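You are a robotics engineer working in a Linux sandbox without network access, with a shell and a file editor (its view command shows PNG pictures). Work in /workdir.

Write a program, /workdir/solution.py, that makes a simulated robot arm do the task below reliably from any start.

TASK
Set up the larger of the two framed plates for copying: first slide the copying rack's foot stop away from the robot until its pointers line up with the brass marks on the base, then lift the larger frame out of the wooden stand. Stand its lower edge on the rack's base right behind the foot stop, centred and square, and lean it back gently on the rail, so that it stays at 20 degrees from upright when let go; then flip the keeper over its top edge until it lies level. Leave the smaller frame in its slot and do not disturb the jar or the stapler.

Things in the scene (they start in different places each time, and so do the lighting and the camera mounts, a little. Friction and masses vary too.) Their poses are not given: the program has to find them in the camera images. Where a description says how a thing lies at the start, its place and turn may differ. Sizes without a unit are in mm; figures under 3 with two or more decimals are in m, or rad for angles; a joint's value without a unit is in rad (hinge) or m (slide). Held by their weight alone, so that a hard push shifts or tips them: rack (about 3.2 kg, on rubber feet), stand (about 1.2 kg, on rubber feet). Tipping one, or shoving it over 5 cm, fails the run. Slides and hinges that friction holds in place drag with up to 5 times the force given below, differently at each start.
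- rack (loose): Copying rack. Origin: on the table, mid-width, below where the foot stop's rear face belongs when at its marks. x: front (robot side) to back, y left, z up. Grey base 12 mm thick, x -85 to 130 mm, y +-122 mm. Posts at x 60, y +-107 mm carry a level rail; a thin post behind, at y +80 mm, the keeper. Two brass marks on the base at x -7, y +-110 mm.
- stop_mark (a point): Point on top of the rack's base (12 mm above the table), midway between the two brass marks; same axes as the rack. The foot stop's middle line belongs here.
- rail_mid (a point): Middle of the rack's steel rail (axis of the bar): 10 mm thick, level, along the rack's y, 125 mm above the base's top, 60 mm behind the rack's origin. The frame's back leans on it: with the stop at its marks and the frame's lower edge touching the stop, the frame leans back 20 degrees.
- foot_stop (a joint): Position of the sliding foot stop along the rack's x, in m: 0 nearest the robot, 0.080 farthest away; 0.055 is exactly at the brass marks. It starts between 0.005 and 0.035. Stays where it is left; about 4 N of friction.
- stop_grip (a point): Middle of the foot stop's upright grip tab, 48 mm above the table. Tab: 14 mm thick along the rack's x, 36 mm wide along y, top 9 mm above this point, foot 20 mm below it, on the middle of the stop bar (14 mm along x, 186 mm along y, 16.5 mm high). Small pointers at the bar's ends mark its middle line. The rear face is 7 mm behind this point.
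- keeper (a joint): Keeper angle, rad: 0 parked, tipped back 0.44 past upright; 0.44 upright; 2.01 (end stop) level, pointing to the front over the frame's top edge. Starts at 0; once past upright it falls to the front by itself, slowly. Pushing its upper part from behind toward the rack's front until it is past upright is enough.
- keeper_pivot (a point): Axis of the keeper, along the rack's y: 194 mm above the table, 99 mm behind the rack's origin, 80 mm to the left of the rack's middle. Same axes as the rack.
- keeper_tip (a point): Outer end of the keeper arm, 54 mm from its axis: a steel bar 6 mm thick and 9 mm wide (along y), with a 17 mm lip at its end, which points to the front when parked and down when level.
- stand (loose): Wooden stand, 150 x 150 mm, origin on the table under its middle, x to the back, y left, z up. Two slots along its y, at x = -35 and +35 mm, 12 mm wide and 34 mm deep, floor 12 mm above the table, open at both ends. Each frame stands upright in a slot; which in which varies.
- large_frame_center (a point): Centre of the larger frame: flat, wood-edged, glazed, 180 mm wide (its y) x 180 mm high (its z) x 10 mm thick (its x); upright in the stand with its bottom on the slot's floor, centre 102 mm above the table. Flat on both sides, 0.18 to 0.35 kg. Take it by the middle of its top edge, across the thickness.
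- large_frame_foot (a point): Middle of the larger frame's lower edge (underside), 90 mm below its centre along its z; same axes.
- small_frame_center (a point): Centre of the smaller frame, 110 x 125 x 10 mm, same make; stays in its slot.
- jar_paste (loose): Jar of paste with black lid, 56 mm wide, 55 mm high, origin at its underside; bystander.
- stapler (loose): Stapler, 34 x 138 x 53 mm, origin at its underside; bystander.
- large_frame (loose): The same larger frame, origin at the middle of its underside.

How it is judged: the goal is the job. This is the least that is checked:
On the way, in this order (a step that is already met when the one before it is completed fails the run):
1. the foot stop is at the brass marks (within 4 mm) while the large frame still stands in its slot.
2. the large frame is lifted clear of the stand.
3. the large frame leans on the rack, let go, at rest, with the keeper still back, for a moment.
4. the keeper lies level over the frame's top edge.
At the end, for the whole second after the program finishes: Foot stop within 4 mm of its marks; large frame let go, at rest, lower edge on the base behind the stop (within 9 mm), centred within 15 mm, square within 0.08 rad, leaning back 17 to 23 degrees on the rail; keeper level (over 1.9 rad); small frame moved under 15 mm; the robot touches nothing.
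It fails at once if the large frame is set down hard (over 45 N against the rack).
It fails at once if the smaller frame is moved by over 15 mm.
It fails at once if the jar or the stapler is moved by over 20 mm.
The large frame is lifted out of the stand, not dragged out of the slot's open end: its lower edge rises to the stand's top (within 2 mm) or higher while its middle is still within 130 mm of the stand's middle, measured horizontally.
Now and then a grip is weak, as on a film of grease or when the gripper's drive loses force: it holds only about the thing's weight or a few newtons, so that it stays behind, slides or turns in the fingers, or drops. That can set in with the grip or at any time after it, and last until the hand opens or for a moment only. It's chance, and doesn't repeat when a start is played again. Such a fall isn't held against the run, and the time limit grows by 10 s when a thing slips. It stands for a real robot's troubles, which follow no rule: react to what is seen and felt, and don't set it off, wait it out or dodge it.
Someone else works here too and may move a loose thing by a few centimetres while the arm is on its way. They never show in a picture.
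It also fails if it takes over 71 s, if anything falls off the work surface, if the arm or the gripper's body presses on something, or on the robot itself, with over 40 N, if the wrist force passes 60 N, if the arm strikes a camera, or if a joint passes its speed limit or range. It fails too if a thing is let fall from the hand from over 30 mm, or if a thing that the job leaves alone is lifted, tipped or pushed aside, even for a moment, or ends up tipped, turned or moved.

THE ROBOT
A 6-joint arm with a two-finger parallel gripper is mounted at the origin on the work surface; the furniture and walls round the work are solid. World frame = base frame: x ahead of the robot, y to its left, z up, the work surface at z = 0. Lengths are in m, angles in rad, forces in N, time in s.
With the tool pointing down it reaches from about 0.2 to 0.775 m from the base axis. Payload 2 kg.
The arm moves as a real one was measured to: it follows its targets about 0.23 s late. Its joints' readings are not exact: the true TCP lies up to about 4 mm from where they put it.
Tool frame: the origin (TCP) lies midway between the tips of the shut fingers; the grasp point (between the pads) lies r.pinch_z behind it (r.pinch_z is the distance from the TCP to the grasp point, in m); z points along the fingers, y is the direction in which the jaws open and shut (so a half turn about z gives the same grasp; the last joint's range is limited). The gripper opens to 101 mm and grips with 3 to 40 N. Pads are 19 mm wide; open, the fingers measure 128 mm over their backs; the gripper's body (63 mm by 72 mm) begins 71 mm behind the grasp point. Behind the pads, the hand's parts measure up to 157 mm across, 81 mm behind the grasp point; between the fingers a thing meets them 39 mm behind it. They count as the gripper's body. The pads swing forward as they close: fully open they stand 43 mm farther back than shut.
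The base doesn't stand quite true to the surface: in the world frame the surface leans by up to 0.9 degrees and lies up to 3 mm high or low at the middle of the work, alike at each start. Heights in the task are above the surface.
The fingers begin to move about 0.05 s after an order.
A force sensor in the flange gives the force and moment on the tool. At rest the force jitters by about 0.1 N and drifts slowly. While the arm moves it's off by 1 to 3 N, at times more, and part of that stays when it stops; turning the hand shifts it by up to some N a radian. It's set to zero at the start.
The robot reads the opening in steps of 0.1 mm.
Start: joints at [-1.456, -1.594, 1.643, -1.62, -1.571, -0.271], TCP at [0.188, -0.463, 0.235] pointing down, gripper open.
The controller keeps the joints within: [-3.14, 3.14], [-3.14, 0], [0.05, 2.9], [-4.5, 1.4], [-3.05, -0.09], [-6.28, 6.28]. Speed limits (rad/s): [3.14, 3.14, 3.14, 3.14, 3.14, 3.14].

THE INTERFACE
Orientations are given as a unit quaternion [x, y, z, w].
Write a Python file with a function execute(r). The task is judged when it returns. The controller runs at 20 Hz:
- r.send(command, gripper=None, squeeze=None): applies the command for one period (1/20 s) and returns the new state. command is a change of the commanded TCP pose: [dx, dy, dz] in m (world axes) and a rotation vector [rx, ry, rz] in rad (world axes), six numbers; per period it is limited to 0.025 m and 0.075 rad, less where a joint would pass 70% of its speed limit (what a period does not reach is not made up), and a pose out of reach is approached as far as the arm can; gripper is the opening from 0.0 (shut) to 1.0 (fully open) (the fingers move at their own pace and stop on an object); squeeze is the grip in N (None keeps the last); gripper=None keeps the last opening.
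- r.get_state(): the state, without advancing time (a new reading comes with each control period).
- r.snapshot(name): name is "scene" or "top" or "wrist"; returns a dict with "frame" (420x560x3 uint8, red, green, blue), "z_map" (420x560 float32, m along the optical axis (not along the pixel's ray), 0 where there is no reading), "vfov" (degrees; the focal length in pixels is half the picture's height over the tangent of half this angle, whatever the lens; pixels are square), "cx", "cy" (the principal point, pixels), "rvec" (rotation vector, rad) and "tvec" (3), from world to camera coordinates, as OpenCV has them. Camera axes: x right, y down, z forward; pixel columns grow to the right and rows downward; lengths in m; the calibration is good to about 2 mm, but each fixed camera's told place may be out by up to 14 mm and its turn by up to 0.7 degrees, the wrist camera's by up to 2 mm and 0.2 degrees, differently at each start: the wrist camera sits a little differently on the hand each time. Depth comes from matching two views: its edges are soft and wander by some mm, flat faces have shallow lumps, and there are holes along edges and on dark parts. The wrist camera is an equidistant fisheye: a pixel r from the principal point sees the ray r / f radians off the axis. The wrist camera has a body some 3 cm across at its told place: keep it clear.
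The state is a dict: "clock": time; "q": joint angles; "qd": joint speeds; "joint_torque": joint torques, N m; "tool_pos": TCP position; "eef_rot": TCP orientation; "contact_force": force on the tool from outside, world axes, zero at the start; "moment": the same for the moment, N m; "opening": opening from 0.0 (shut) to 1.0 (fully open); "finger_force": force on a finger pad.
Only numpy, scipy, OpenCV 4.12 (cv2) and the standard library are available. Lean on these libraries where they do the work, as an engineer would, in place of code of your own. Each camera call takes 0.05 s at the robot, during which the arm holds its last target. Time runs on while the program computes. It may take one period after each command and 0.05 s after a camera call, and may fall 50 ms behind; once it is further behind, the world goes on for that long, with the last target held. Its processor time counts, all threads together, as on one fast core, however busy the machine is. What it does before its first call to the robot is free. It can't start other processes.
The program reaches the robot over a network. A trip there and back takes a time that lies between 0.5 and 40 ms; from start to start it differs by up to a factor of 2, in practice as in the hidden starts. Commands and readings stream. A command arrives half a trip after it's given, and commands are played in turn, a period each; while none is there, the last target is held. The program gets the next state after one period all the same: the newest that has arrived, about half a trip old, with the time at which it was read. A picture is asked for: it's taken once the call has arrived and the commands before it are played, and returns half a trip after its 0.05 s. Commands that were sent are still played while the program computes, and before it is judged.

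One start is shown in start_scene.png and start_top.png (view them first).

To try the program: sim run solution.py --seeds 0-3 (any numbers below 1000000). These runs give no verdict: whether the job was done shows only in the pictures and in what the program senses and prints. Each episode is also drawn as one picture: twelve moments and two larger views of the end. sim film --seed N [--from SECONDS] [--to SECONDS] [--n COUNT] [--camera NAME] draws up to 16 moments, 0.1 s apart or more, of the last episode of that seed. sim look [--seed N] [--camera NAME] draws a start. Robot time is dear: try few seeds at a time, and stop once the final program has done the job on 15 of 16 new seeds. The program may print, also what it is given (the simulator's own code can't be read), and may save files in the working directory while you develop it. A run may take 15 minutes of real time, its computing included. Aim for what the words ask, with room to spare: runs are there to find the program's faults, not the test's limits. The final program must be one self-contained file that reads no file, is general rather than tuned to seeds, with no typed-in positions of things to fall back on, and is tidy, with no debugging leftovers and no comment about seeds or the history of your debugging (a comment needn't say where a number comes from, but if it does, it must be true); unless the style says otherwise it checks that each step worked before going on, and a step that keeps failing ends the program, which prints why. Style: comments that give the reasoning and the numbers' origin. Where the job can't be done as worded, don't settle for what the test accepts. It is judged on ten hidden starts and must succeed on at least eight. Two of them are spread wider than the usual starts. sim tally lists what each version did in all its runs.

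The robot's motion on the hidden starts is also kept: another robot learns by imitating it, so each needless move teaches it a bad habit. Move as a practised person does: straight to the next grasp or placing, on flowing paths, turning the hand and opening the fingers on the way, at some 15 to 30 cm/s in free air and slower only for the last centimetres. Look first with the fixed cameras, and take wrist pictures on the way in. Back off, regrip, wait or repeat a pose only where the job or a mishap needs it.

View /workdir/start_scene.png

View /workdir/start_top.png

```bash
cd /workdir; ls -la; sim --help; sim run --help; sim look --help; sim film --help; nproc; python3 -c "import numpy,scipy,cv2;print(numpy.__version__,scipy.__version__,cv2.__version__)"; python3 -c "import matplotlib"
```

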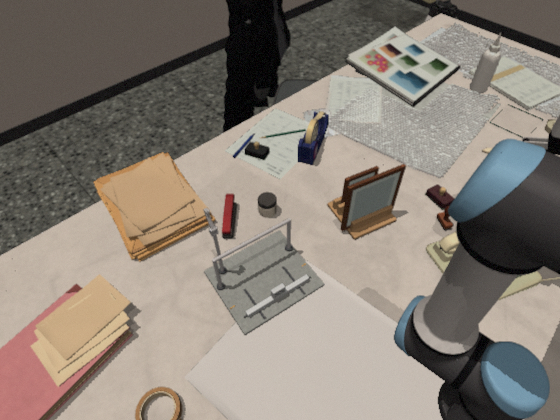

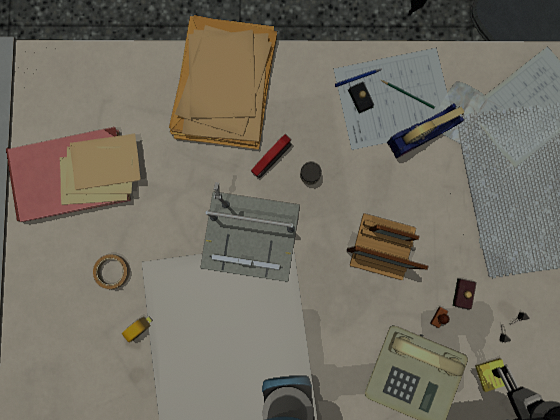

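```text
total 728
drwxr-xr-x  3 agent agent   4096 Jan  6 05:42 .
drwxr-xr-x 23 root  root    4096 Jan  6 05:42 ..
drwxr-xr-x  2 agent agent   4096 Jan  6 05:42 pics
-rw-r--r--  1 agent agent 390933 Jan  1  1970 start_scene.png
-rw-r--r--  1 agent agent 338692 Jan  1  1970 start_top.png
usage: sim [-h] {run,look,film,tally} ...

positional arguments:
  {run,look,film,tally}

options:
  -h, --help            show this help message and exit
usage: sim run [-h] [--seeds SEEDS] [--film] program

positional arguments:
  program

options:
  -h, --help     show this help message and exit
  --seeds SEEDS
  --film
usage: sim look [-h] [--seed SEED] [--camera CAMERA]

options:
  -h, --help       show this help message and exit
  --seed SEED
  --camera CAMERA
usage: sim film [-h] [--seed SEED] [--from START] [--to STOP] [--n N]
                [--camera CAMERA]

options:
  -h, --help       show this help message and exit
  --seed SEED
  --from START
  --to STOP
  --n N
  --camera CAMERA
4
2.3.5 1.16.1 4.12.0
Traceback (most recent call last):
  File "<string>", line 1, in <module>
    import matplotlib
ModuleNotFoundError: No module named 'matplotlib'
```

```bash
cd /workdir; mkdir -p data; cat > cap.py <<'E'
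import numpy as np, pickle, time, os
def execute(r):
    s=r.get_state(); print(s, r.pinch_z, [a for a in dir(r) if not a.startswith('_')])
    d={n:r.snapshot(n) for n in ('scene','top','wrist')}
    d['state']=r.get_state()
    n=len([f for f in os.listdir('/workdir/data') if f.startswith('cap')])
    pickle.dump(d,open('/workdir/data/cap%d.pkl'%n,'wb'))
    for k in ('scene','top','wrist'): print(k,{a:b for a,b in d[k].items() if a not in('frame','z_map')})
E
time sim run cap.py --seeds 0-7; ls data pics; sim look --seed 1 --camera wrist; sim tally
```

```text
seed 0: ran (1.45 s)
  peaks (forces smoothed over 0.04 s; joint_speed as a share of its limit): {'wrist_N': 0.01, 'joint_speed': 0.0}
  printed:
    {'clock': 0.0, 'q': array([-1.456308, -1.5939  ,  1.6434  , -1.6203  , -1.5708  , -0.271308]), 'qd': array([ 0.00102773, -0.00052365, -0.00131425, -0.00166129, -0.00111597,
           -0.00022991]), 'joint_torque': array([ 3.01093651e-01, -2.15066117e+01, -2.24712585e+01, -2.42773438e+00,
            2.77484329e-04,  1.90888193e-02]), 'tool_pos': array([ 0.18815049, -0.46324155,  0.23499387]), 'eef_rot': array([ 8.29547181e-01, -5.58436634e-01, -2.03449030e-07,  2.58936795e-06]), 'contact_force': array([0., 0., 0.]), 'moment': array([-5.97932999e-05, -8.41310832e-04,  5.08917672e-04]), 'finger_force': 0.0, 'opening': 1.0003174603174603} 0.015 ['Unreachable', 'get_state', 'pinch_z', 'send', 'snapshot']
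    scene {'vfov': 54.36248619683405, 'cx': 282.1808179001199, 'cy': 209.8822345814612, 'rvec': array([ 1.04890637, -2.52558526,  0.88991255]), 'tvec': array([0.41938899, 0.40627025, 0.87796627])}
    top {'vfov': 42.44380401402436, 'cx': 280.35342385879153, 'cy': 214.79530459815663, 'rvec': array([ 2.16966303, -2.17495631,  0.12648729]), 'tvec': array([0.04933309, 0.63198122, 1.41002975])}
    wrist {'vfov': 65.70646984690485, 'cx': 277.00947164737374, 'cy': 212.2772864471674, 'rvec': array([-0.57947918,  2.96267369,  0.56212506]), 'tvec': array([-0.02271036,  0.39262275,  0.5933301 ])}
seed 1: ran (1.45 s)
  peaks (forces smoothed over 0.04 s; joint_speed as a share of its limit): {'wrist_N': 0.01, 'joint_speed': 0.0}
  printed:
    {'clock': 0.0, 'q': array([-1.456296, -1.5939  ,  1.6434  , -1.6203  , -1.5708  , -0.271296]), 'qd': array([-0.00029335,  0.00040762, -0.00103248, -0.00094572,  0.00256019,
            0.00143699]), 'joint_torque': array([  0.31143115, -21.56912252, -22.44766478,  -2.42065496,
             0.05295508,   0.04441287]), 'tool_pos': array([ 0.18815605, -0.46323929,  0.23499387]), 'eef_rot': array([ 8.29547181e-01, -5.58436634e-01, -2.03417958e-07,  2.58937039e-06]), 'contact_force': array([0., 0., 0.]), 'moment': array([0.00975127, 0.00650047, 0.00367439]), 'finger_force': 0.0, 'opening': 1.0003174603174603} 0.015 ['Unreachable', 'get_state', 'pinch_z', 'send', 'snapshot']
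    scene {'vfov': 54.36248619683405, 'cx': 282.1808179001199, 'cy': 209.8822345814612, 'rvec': array([ 1.12712697, -2.47565678,  0.89149993]), 'tvec': array([0.45158279, 0.43513063, 0.85622044])}
    top {'vfov': 42.44380401402436, 'cx': 280.35342385879153, 'cy': 214.79530459815663, 'rvec': array([ 2.16410964, -2.20466224,  0.10019806]), 'tvec': array([0.05126431, 0.58637277, 1.41478472])}
    wrist {'vfov': 65.70646984690485, 'cx': 277.00947164737374, 'cy': 212.2772864471674, 'rvec': array([-0.57947918,  2.96267369,  0.56212506]), 'tvec': array([-0.02271016,  0.39262255,  0.59333097])}
seed 2: ran (1.46 s)
  peaks (forces smoothed over 0.04 s; joint_speed as a share of its limit): {'wrist_N': 0.01, 'joint_speed': 0.0}
  printed:
    {'clock': 0.0, 'q': array([-1.456296, -1.5939  ,  1.6434  , -1.6203  , -1.5708  , -0.271296]), 'qd': array([-0.00053158, -0.00078513,  0.00181372, -0.00017693,  0.00163451,
           -0.00163463]), 'joint_torque': array([ 3.01264903e-01, -2.16111430e+01, -2.24731215e+01, -2.42868470e+00,
            4.60302195e-03, -3.43179873e-02]), 'tool_pos': array([ 0.18815605, -0.46323929,  0.23499387]), 'eef_rot': array([ 8.29547181e-01, -5.58436634e-01, -2.03417958e-07,  2.58937039e-06]), 'contact_force': array([0., 0., 0.]), 'moment': array([-0.00014969,  0.00141665,  0.00106828]), 'finger_force': 0.0, 'opening': 1.0003174603174603} 0.015 ['Unreachable', 'get_state', 'pinch_z', 'send', 'snapshot']
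    scene {'vfov': 54.36248619683405, 'cx': 282.1808179001199, 'cy': 209.8822345814612, 'rvec': array([ 1.11263856, -2.49509286,  0.88987502]), 'tvec': array([0.41642368, 0.41948179, 0.8761195 ])}
    top {'vfov': 42.44380401402436, 'cx': 280.35342385879153, 'cy': 214.79530459815663, 'rvec': array([ 2.1349759 , -2.20109492,  0.11854498]), 'tvec': array([0.05684643, 0.617808  , 1.43804686])}
    wrist {'vfov': 65.70646984690485, 'cx': 277.00947164737374, 'cy': 212.2772864471674, 'rvec': array([-0.57947918,  2.96267369,  0.56212506]), 'tvec': array([-0.02270897,  0.39262137,  0.59333125])}
seed 3: ran (1.46 s)
  peaks (forces smoothed over 0.04 s; joint_speed as a share of its limit): {'wrist_N': 0.01, 'joint_speed': 0.0}
  printed:
    {'clock': 0.0, 'q': array([-1.456296, -1.5939  ,  1.6434  , -1.6203  , -1.5708  , -0.271296]), 'qd': array([-8.46192296e-04,  1.02536657e-03,  8.07938064e-04,  2.03349793e-04,
            9.95512915e-05, -1.18600183e-03]), 'joint_torque': array([ 2.61366359e-01, -2.16817415e+01, -2.24838610e+01, -2.37520320e+00,
            2.70981759e-02, -6.81558716e-03]), 'tool_pos': array([ 0.18815605, -0.46323929,  0.23499387]), 'eef_rot': array([ 8.29547181e-01, -5.58436634e-01, -2.03417958e-07,  2.58937039e-06]), 'contact_force': array([0., 0., 0.]), 'moment': array([-0.00767663,  0.00120237,  0.00585209]), 'finger_force': 0.0, 'opening': 1.0003174603174603} 0.015 ['Unreachable', 'get_state', 'pinch_z', 'send', 'snapshot']
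    scene {'vfov': 54.36248619683405, 'cx': 282.1808179001199, 'cy': 209.8822345814612, 'rvec': array([ 1.16158364, -2.47553716,  0.90303698]), 'tvec': array([0.42156373, 0.44290492, 0.87610521])}
    top {'vfov': 42.44380401402436, 'cx': 280.35342385879153, 'cy': 214.79530459815663, 'rvec': array([ 2.16822582, -2.19369109,  0.10887463]), 'tvec': array([0.03540102, 0.60770772, 1.44062093])}
    wrist {'vfov': 65.70646984690485, 'cx': 277.00947164737374, 'cy': 212.2772864471674, 'rvec': array([-0.57947918,  2.96267369,  0.56212506]), 'tvec': array([-0.02270989,  0.39262229,  0.59333061])}
seed 4: ran (1.45 s)
  peaks (forces smoothed over 0.04 s; joint_speed as a share of its limit): {'wrist_N': 0.01, 'joint_speed': 0.0}
  printed:
    {'clock': 0.0, 'q': array([-1.456296, -1.5939  ,  1.6434  , -1.6203  , -1.5708  , -0.271296]), 'qd': array([-1.36366214e-04,  5.23236661e-04,  5.54852864e-05, -1.71894439e-03,
           -4.04790472e-04,  2.24520965e-04]), 'joint_torque': array([  0.29295136, -21.64813006, -22.48407451,  -2.40978043,
            -0.03802922,  -0.0260657 ]), 'tool_pos': array([ 0.18815605, -0.46323929,  0.23499387]), 'eef_rot': array([ 8.29547181e-01, -5.58436634e-01, -2.03417958e-07,  2.58937039e-06]), 'contact_force': array([0., 0., 0.]), 'moment': array([ 0.00136178, -0.00254697,  0.01191858]), 'finger_force': 0.0, 'opening': 1.0003174603174603} 0.015 ['Unreachable', 'get_state', 'pinch_z', 'send', 'snapshot']
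    scene {'vfov': 54.36248619683405, 'cx': 282.1808179001199, 'cy': 209.8822345814612, 'rvec': array([ 1.11696628, -2.50512662,  0.89949292]), 'tvec': array([0.43095382, 0.43346522, 0.90132102])}
    top {'vfov': 42.44380401402436, 'cx': 280.35342385879153, 'cy': 214.79530459815663, 'rvec': array([ 2.13236349, -2.21339266,  0.1343394 ]), 'tvec': array([0.05109913, 0.6253852 , 1.39197287])}
    wrist {'vfov': 65.70646984690485, 'cx': 277.00947164737374, 'cy': 212.2772864471674, 'rvec': array([-0.57947918,  2.96267369,  0.56212506]), 'tvec': array([-0.0227105 ,  0.39262289,  0.59333116])}
seed 5: ran (1.46 s)
  peaks (forces smoothed over 0.04 s; joint_speed as a share of its limit): {'wrist_N': 0.01, 'joint_speed': 0.0}
  printed:
    {'clock': 0.0, 'q': array([-1.456296, -1.5939  ,  1.6434  , -1.6203  , -1.5708  , -0.271308]), 'qd': array([ 0.00059154,  0.00208704, -0.0003325 , -0.0025713 ,  0.00106573,
           -0.00025995]), 'joint_torque': array([ 2.97666647e-01, -2.17355000e+01, -2.25318219e+01, -2.38780873e+00,
           -5.08237136e-02,  2.22141690e-02]), 'tool_pos': array([ 0.18815605, -0.46323929,  0.23499387]), 'eef_rot': array([ 8.29550532e-01, -5.58431657e-01, -2.03433494e-07,  2.58936917e-06]), 'contact_force': array([0., 0., 0.]), 'moment': array([-0.01147033, -0.00403424, -0.00097858]), 'finger_force': 0.0, 'opening': 1.0003174603174603} 0.015 ['Unreachable', 'get_state', 'pinch_z', 'send', 'snapshot']
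    scene {'vfov': 54.36248619683405, 'cx': 282.1808179001199, 'cy': 209.8822345814612, 'rvec': array([ 1.1146201 , -2.45830617,  0.93168116]), 'tvec': array([0.44969138, 0.45228711, 0.85686431])}
    top {'vfov': 42.44380401402436, 'cx': 280.35342385879153, 'cy': 214.79530459815663, 'rvec': array([ 2.14122673, -2.19434264,  0.13894945]), 'tvec': array([0.04645359, 0.61737689, 1.4219554 ])}
    wrist {'vfov': 65.70646984690485, 'cx': 277.00947164737374, 'cy': 212.2772864471674, 'rvec': array([-0.57947918,  2.96267369,  0.56212506]), 'tvec': array([-0.02270905,  0.39262146,  0.59333072])}
seed 6: ran (1.45 s)
  peaks (forces smoothed over 0.04 s; joint_speed as a share of its limit): {'wrist_N': 0.01, 'joint_speed': 0.0}
  printed:
    {'clock': 0.0, 'q': array([-1.456308, -1.5939  ,  1.6434  , -1.6203  , -1.5708  , -0.271296]), 'qd': array([-0.00096032,  0.00171794,  0.00073961, -0.00186978, -0.00013508,
            0.00036704]), 'joint_torque': array([ 2.78127934e-01, -2.16531615e+01, -2.24762755e+01, -2.36510725e+00,
            5.02253594e-02,  2.13369230e-02]), 'tool_pos': array([ 0.18815049, -0.46324155,  0.23499387]), 'eef_rot': array([ 8.29543831e-01, -5.58441611e-01, -2.03433494e-07,  2.58936917e-06]), 'contact_force': array([0., 0., 0.]), 'moment': array([ 0.00141873, -0.00767613,  0.00529297]), 'finger_force': 0.0, 'opening': 1.0003174603174603} 0.015 ['Unreachable', 'get_state', 'pinch_z', 'send', 'snapshot']
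    scene {'vfov': 54.36248619683405, 'cx': 282.1808179001199, 'cy': 209.8822345814612, 'rvec': array([ 1.07269499, -2.49787991,  0.90064763]), 'tvec': array([0.46330253, 0.43426583, 0.89008271])}
    top {'vfov': 42.44380401402436, 'cx': 280.35342385879153, 'cy': 214.79530459815663, 'rvec': array([ 2.20332166, -2.14344561,  0.12210948]), 'tvec': array([0.00599907, 0.60549084, 1.43566374])}
    wrist {'vfov': 65.70646984690485, 'cx': 277.00947164737374, 'cy': 212.2772864471674, 'rvec': array([-0.57947918,  2.96267369,  0.56212506]), 'tvec': array([-0.02271014,  0.39262254,  0.59333092])}
seed 7: ran (1.46 s)
  peaks (forces smoothed over 0.04 s; joint_speed as a share of its limit): {'wrist_N': 0.01, 'joint_speed': 0.0}
  printed:
    {'clock': 0.0, 'q': array([-1.456296, -1.5939  ,  1.6434  , -1.6203  , -1.5708  , -0.271308]), 'qd': array([-0.00068937,  0.00014302,  0.00069981, -0.00069416,  0.00206103,
           -0.00133419]), 'joint_torque': array([  0.29171354, -21.59941505, -22.51491391,  -2.31964515,
            -0.03192394,  -0.06627407]), 'tool_pos': array([ 0.18815605, -0.46323929,  0.23499387]), 'eef_rot': array([ 8.29550532e-01, -5.58431657e-01, -2.03433494e-07,  2.58936917e-06]), 'contact_force': array([0., 0., 0.]), 'moment': array([ 0.00904574, -0.00315296, -0.00835197]), 'finger_force': 0.0, 'opening': 1.0003174603174603} 0.015 ['Unreachable', 'get_state', 'pinch_z', 'send', 'snapshot']
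    scene {'vfov': 54.36248619683405, 'cx': 282.1808179001199, 'cy': 209.8822345814612, 'rvec': array([ 1.09891042, -2.46306817,  0.93292546]), 'tvec': array([0.41952905, 0.43989873, 0.85771284])}
    top {'vfov': 42.44380401402436, 'cx': 280.35342385879153, 'cy': 214.79530459815663, 'rvec': array([ 2.1778488 , -2.2006682 ,  0.14412174]), 'tvec': array([0.0146137 , 0.60582242, 1.40609191])}
    wrist {'vfov': 65.70646984690485, 'cx': 277.00947164737374, 'cy': 212.2772864471674, 'rvec': array([-0.57947918,  2.96267369,  0.56212506]), 'tvec': array([-0.02271043,  0.39262281,  0.59333213])}
8 run
data:
cap0.pkl
cap1.pkl
cap2.pkl
cap3.pkl
cap4.pkl
cap5.pkl
cap6.pkl
cap7.pkl

pics:
picture: /workdir/pics/look_1.png
version 1, cap.py: 8 runs, on seeds 0-7; peak wrist force 0 N, highest fall 0 mm, largest shift of a thing to be left alone 0 mm
The program as it stands hasn't run.

real	0m15.957s
user	0m0.026s
sys	0m0.013s
```

```bash
cd /workdir; cat > v1.py <<'E'
import pickle,cv2,numpy as np
D=[pickle.load(open(f'data/cap{i}.pkl','rb')) for i in range(8)]
rows=[np.hstack([D[i*2+j]['top']['frame'][100:360,130:490] for j in range(2)]) for i in range(4)]
cv2.imwrite('pics/a.png',cv2.resize(np.vstack(rows)[...,::-1],None,fx=1.6,fy=1.6))
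def hm(s):
    f=210/np.tan(np.radians(s['vfov']/2)); v,u=np.mgrid[:420,:560]; z=s['z_map']
    P=np.dstack([(u-s['cx'])/f*z,(v-s['cy'])/f*z,z]); R=cv2.Rodrigues(s['rvec'])[0]
    W=(P-s['tvec'])@R
    im=cv2.applyColorMap(np.clip((W[...,2]+.02)/.2*255,0,255).astype(np.uint8),cv2.COLORMAP_TURBO); im[z==0]=0
    print(-R.T@s['tvec'])
    return im
o=[]
for k in ('top','scene'):
    s=D[0][k]; sl=np.s_[130:340,170:460]
    o.append(np.hstack([s['frame'][sl][...,::-1],hm(s)[sl]]))
cv2.imwrite('pics/b.png',cv2.resize(np.vstack(o),None,fx=3,fy=3,interpolation=cv2.INTER_CUBIC))
from scipy.spatial.transform import Rotation as Ro
s=D[0]['wrist'];st=D[0]['state'];R=cv2.Rodrigues(s['rvec'])[0];T=Ro.from_quat(st['eef_rot']).as_matrix()
print(T,T.T@(-R.T@s['tvec']-st['tool_pos']),T.T@R.T)
cv2.imwrite('pics/c.png',np.hstack([s['frame'][...,::-1],cv2.applyColorMap(np.clip(s['z_map']/.6*255,0,255).astype(np.uint8),cv2.COLORMAP_TURBO)]))
E
python3 v1.py
```

View /workdir/pics/a.png

View /workdir/pics/b.png

View /workdir/pics/c.png

```text
[0.46347804 0.04487114 1.49535003]
[0.11334327 0.46524579 0.9421564 ]
[[ 3.76297052e-01 -9.26499071e-01 -3.22948815e-06]
 [-9.26499071e-01 -3.76297052e-01 -4.06881773e-06]
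 [ 2.55450898e-06  4.52320189e-06 -1.00000000e+00]] [ 0.08262648  0.02276723 -0.17335132] [[ 3.86902237e-04 -9.30549196e-01 -3.66166688e-01]
 [ 9.99999700e-01  6.05649587e-04 -4.82525094e-04]
 [ 6.70782042e-04 -3.66166391e-01  9.30549152e-01]]
```

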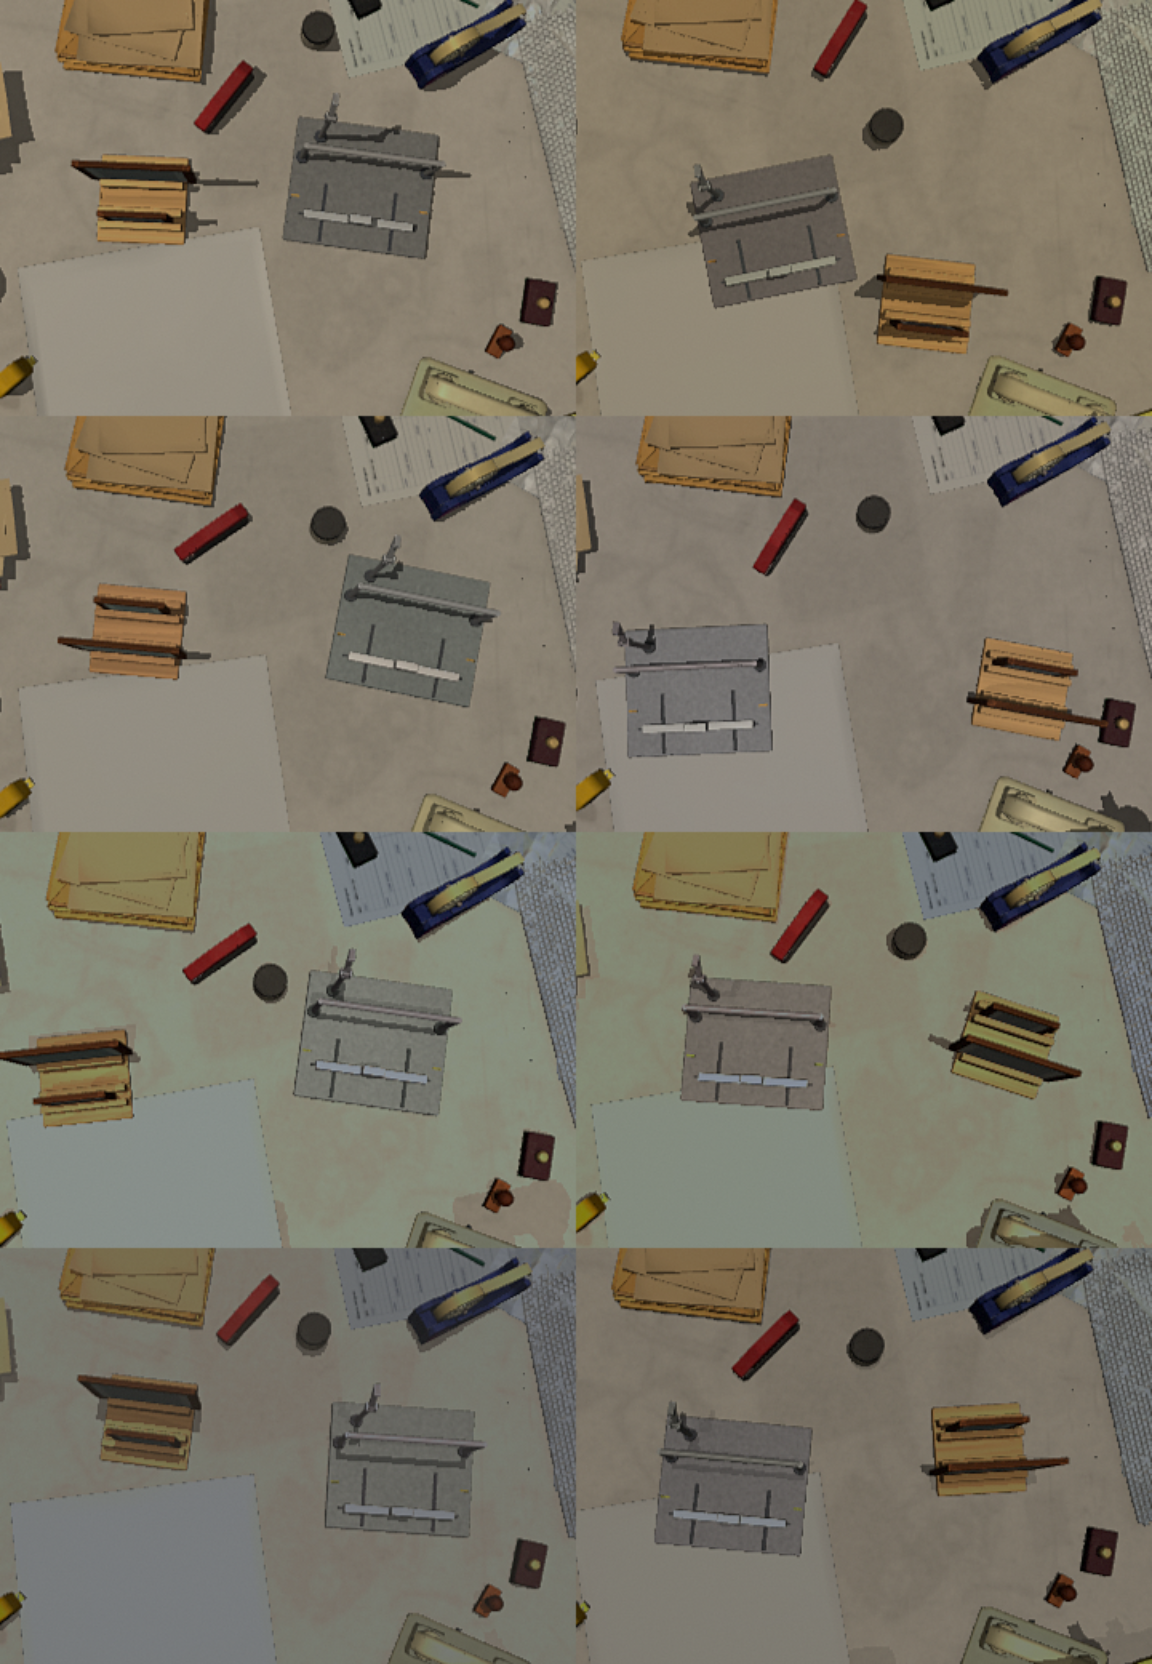

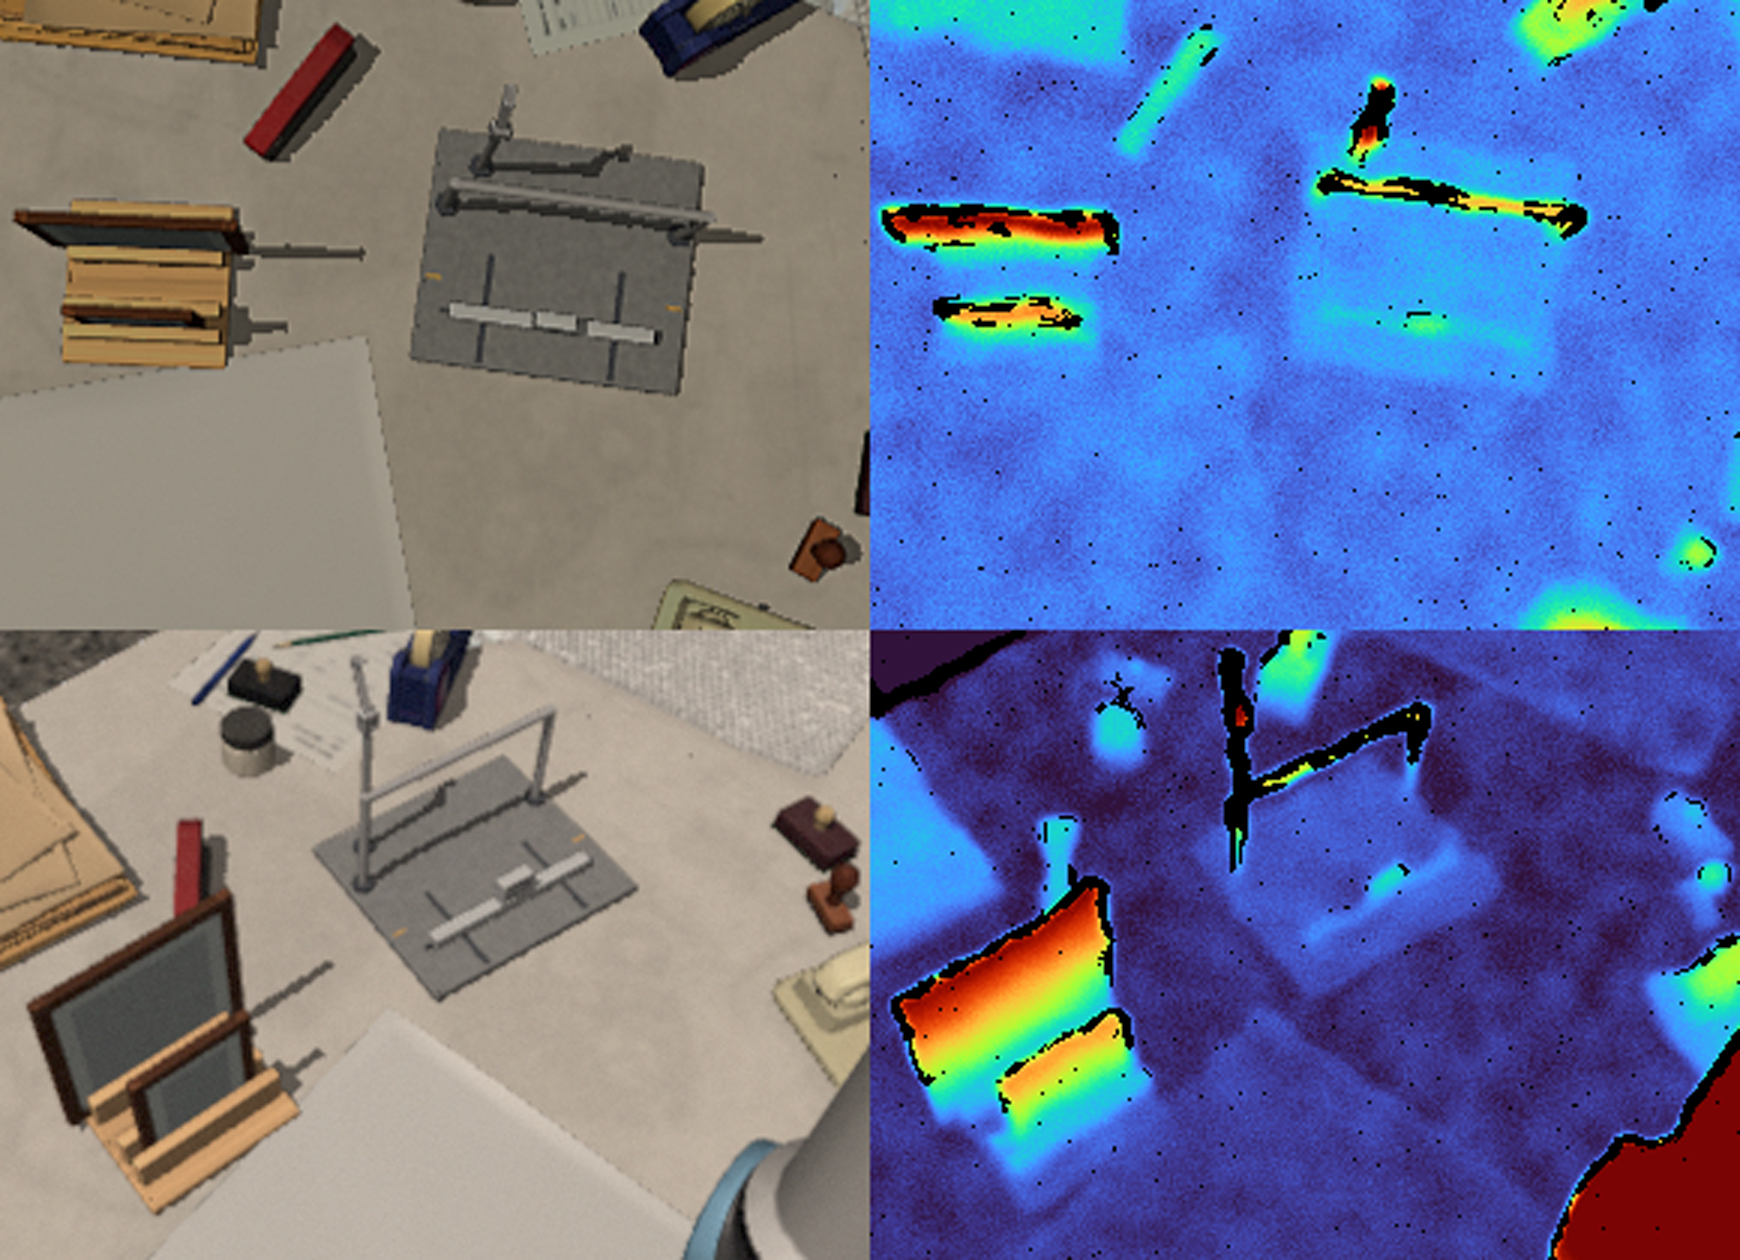

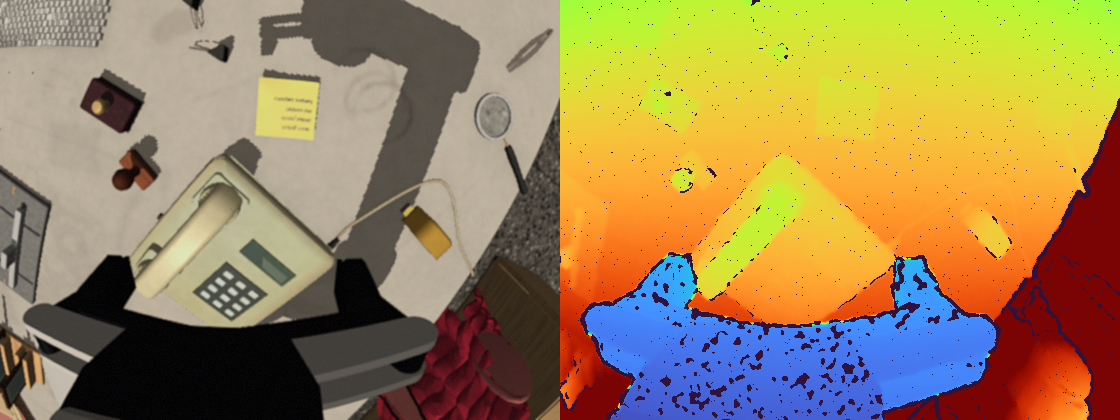

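```bash
cd /workdir; cat > v2.py <<'E'
import pickle,cv2,numpy as np
D=[pickle.load(open(f'data/cap{i}.pkl','rb')) for i in range(8)]
def cloud(s):
    f=210/np.tan(np.radians(s['vfov']/2)); v,u=np.mgrid[:420,:560]; z=s['z_map']
    P=np.dstack([(u-s['cx'])/f*z,(v-s['cy'])/f*z,z]); R=cv2.Rodrigues(s['rvec'])[0]
    W=((P-s['tvec'])@R)[z>0]
    W=W[(W[:,0]>.2)&(W[:,0]<.85)&(abs(W[:,1])<.5)]
    c=np.array([0,0,np.median(W[:,2])]);A=np.c_[W[:,:2]-[.5,0],np.ones(len(W))]
    for t in (.02,.01,.006,.005,.004):
        m=abs(W[:,2]-A@c)<t; c=np.linalg.lstsq(A[m],W[m,2],rcond=None)[0]
    print(c.round(4),end=' ')
    W[:,2]-=A@c
    H=np.full((163,250),-1.)
    np.maximum.at(H,(((.85-W[:,0])/.004).astype(int),((.5-W[:,1])/.004).astype(int)),W[:,2])
    im=cv2.applyColorMap(np.clip(np.sqrt(np.clip(H+.005,0,1)/.22)*255,0,255).astype(np.uint8),cv2.COLORMAP_TURBO); im[H<-.5]=0
    return im
o=[np.hstack([cloud(D[i*2+j][k]) for j in range(2) for k in('top','scene')]) for i in range(4)]
cv2.imwrite('pics/a.png',cv2.resize(np.vstack(o),None,fx=2,fy=2,interpolation=cv2.INTER_NEAREST))
print()
def fk(q,d,a):
    T=np.eye(4)
    for t,dd,aa,al in zip(q,d,a,[np.pi/2,0,0,np.pi/2,-np.pi/2,0]):
        c,s,ca,sa=np.cos(t),np.sin(t),np.cos(al),np.sin(al)
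        T=T@np.array([[c,-s*ca,s*sa,aa*c],[s,c*ca,-c*sa,aa*s],[0,sa,ca,dd],[0,0,0,1]])
    return T
q=D[0]['state']['q']
print(fk(q,[.1625,0,0,.1333,.0997,.0996],[0,-.425,-.3922,0,0,0]).round(4))
print(fk(q,[.089159,0,0,.10915,.09465,.0823],[0,-.425,-.39225,0,0,0]).round(4))
E
python3 v2.py
```

View /workdir/pics/a.png

```text
[-0.0015 -0.0049  0.0093] [-0.0053  0.0016 -0.0116] [-0.0088  0.0002 -0.0039] [-0.0045 -0.002  -0.0074] [-0.0095 -0.0084  0.0127] [-0.013  -0.0007  0.0048] [-0.0111 -0.0168  0.0054] [-0.0046 -0.0143  0.    ] [-0.0127 -0.0069 -0.0097] [-0.0119 -0.0096  0.01  ] [-0.0068 -0.0069 -0.0038] [-0.0104 -0.0132  0.0019] [-0.0043 -0.0161  0.0126] [-0.002  -0.0073  0.0081] [ 0.0046 -0.0073  0.0034] [-0.0112 -0.0053 -0.0038] 
[[ 0.9265  0.3763  0.     -0.1874]
 [ 0.3763 -0.9265  0.      0.4632]
 [ 0.     -0.     -1.      0.4684]
 [ 0.      0.      0.      1.    ]]
[[ 0.9265  0.3763  0.     -0.1629]
 [ 0.3763 -0.9265  0.      0.461 ]
 [ 0.     -0.     -1.      0.4123]
 [ 0.      0.      0.      1.    ]]
```

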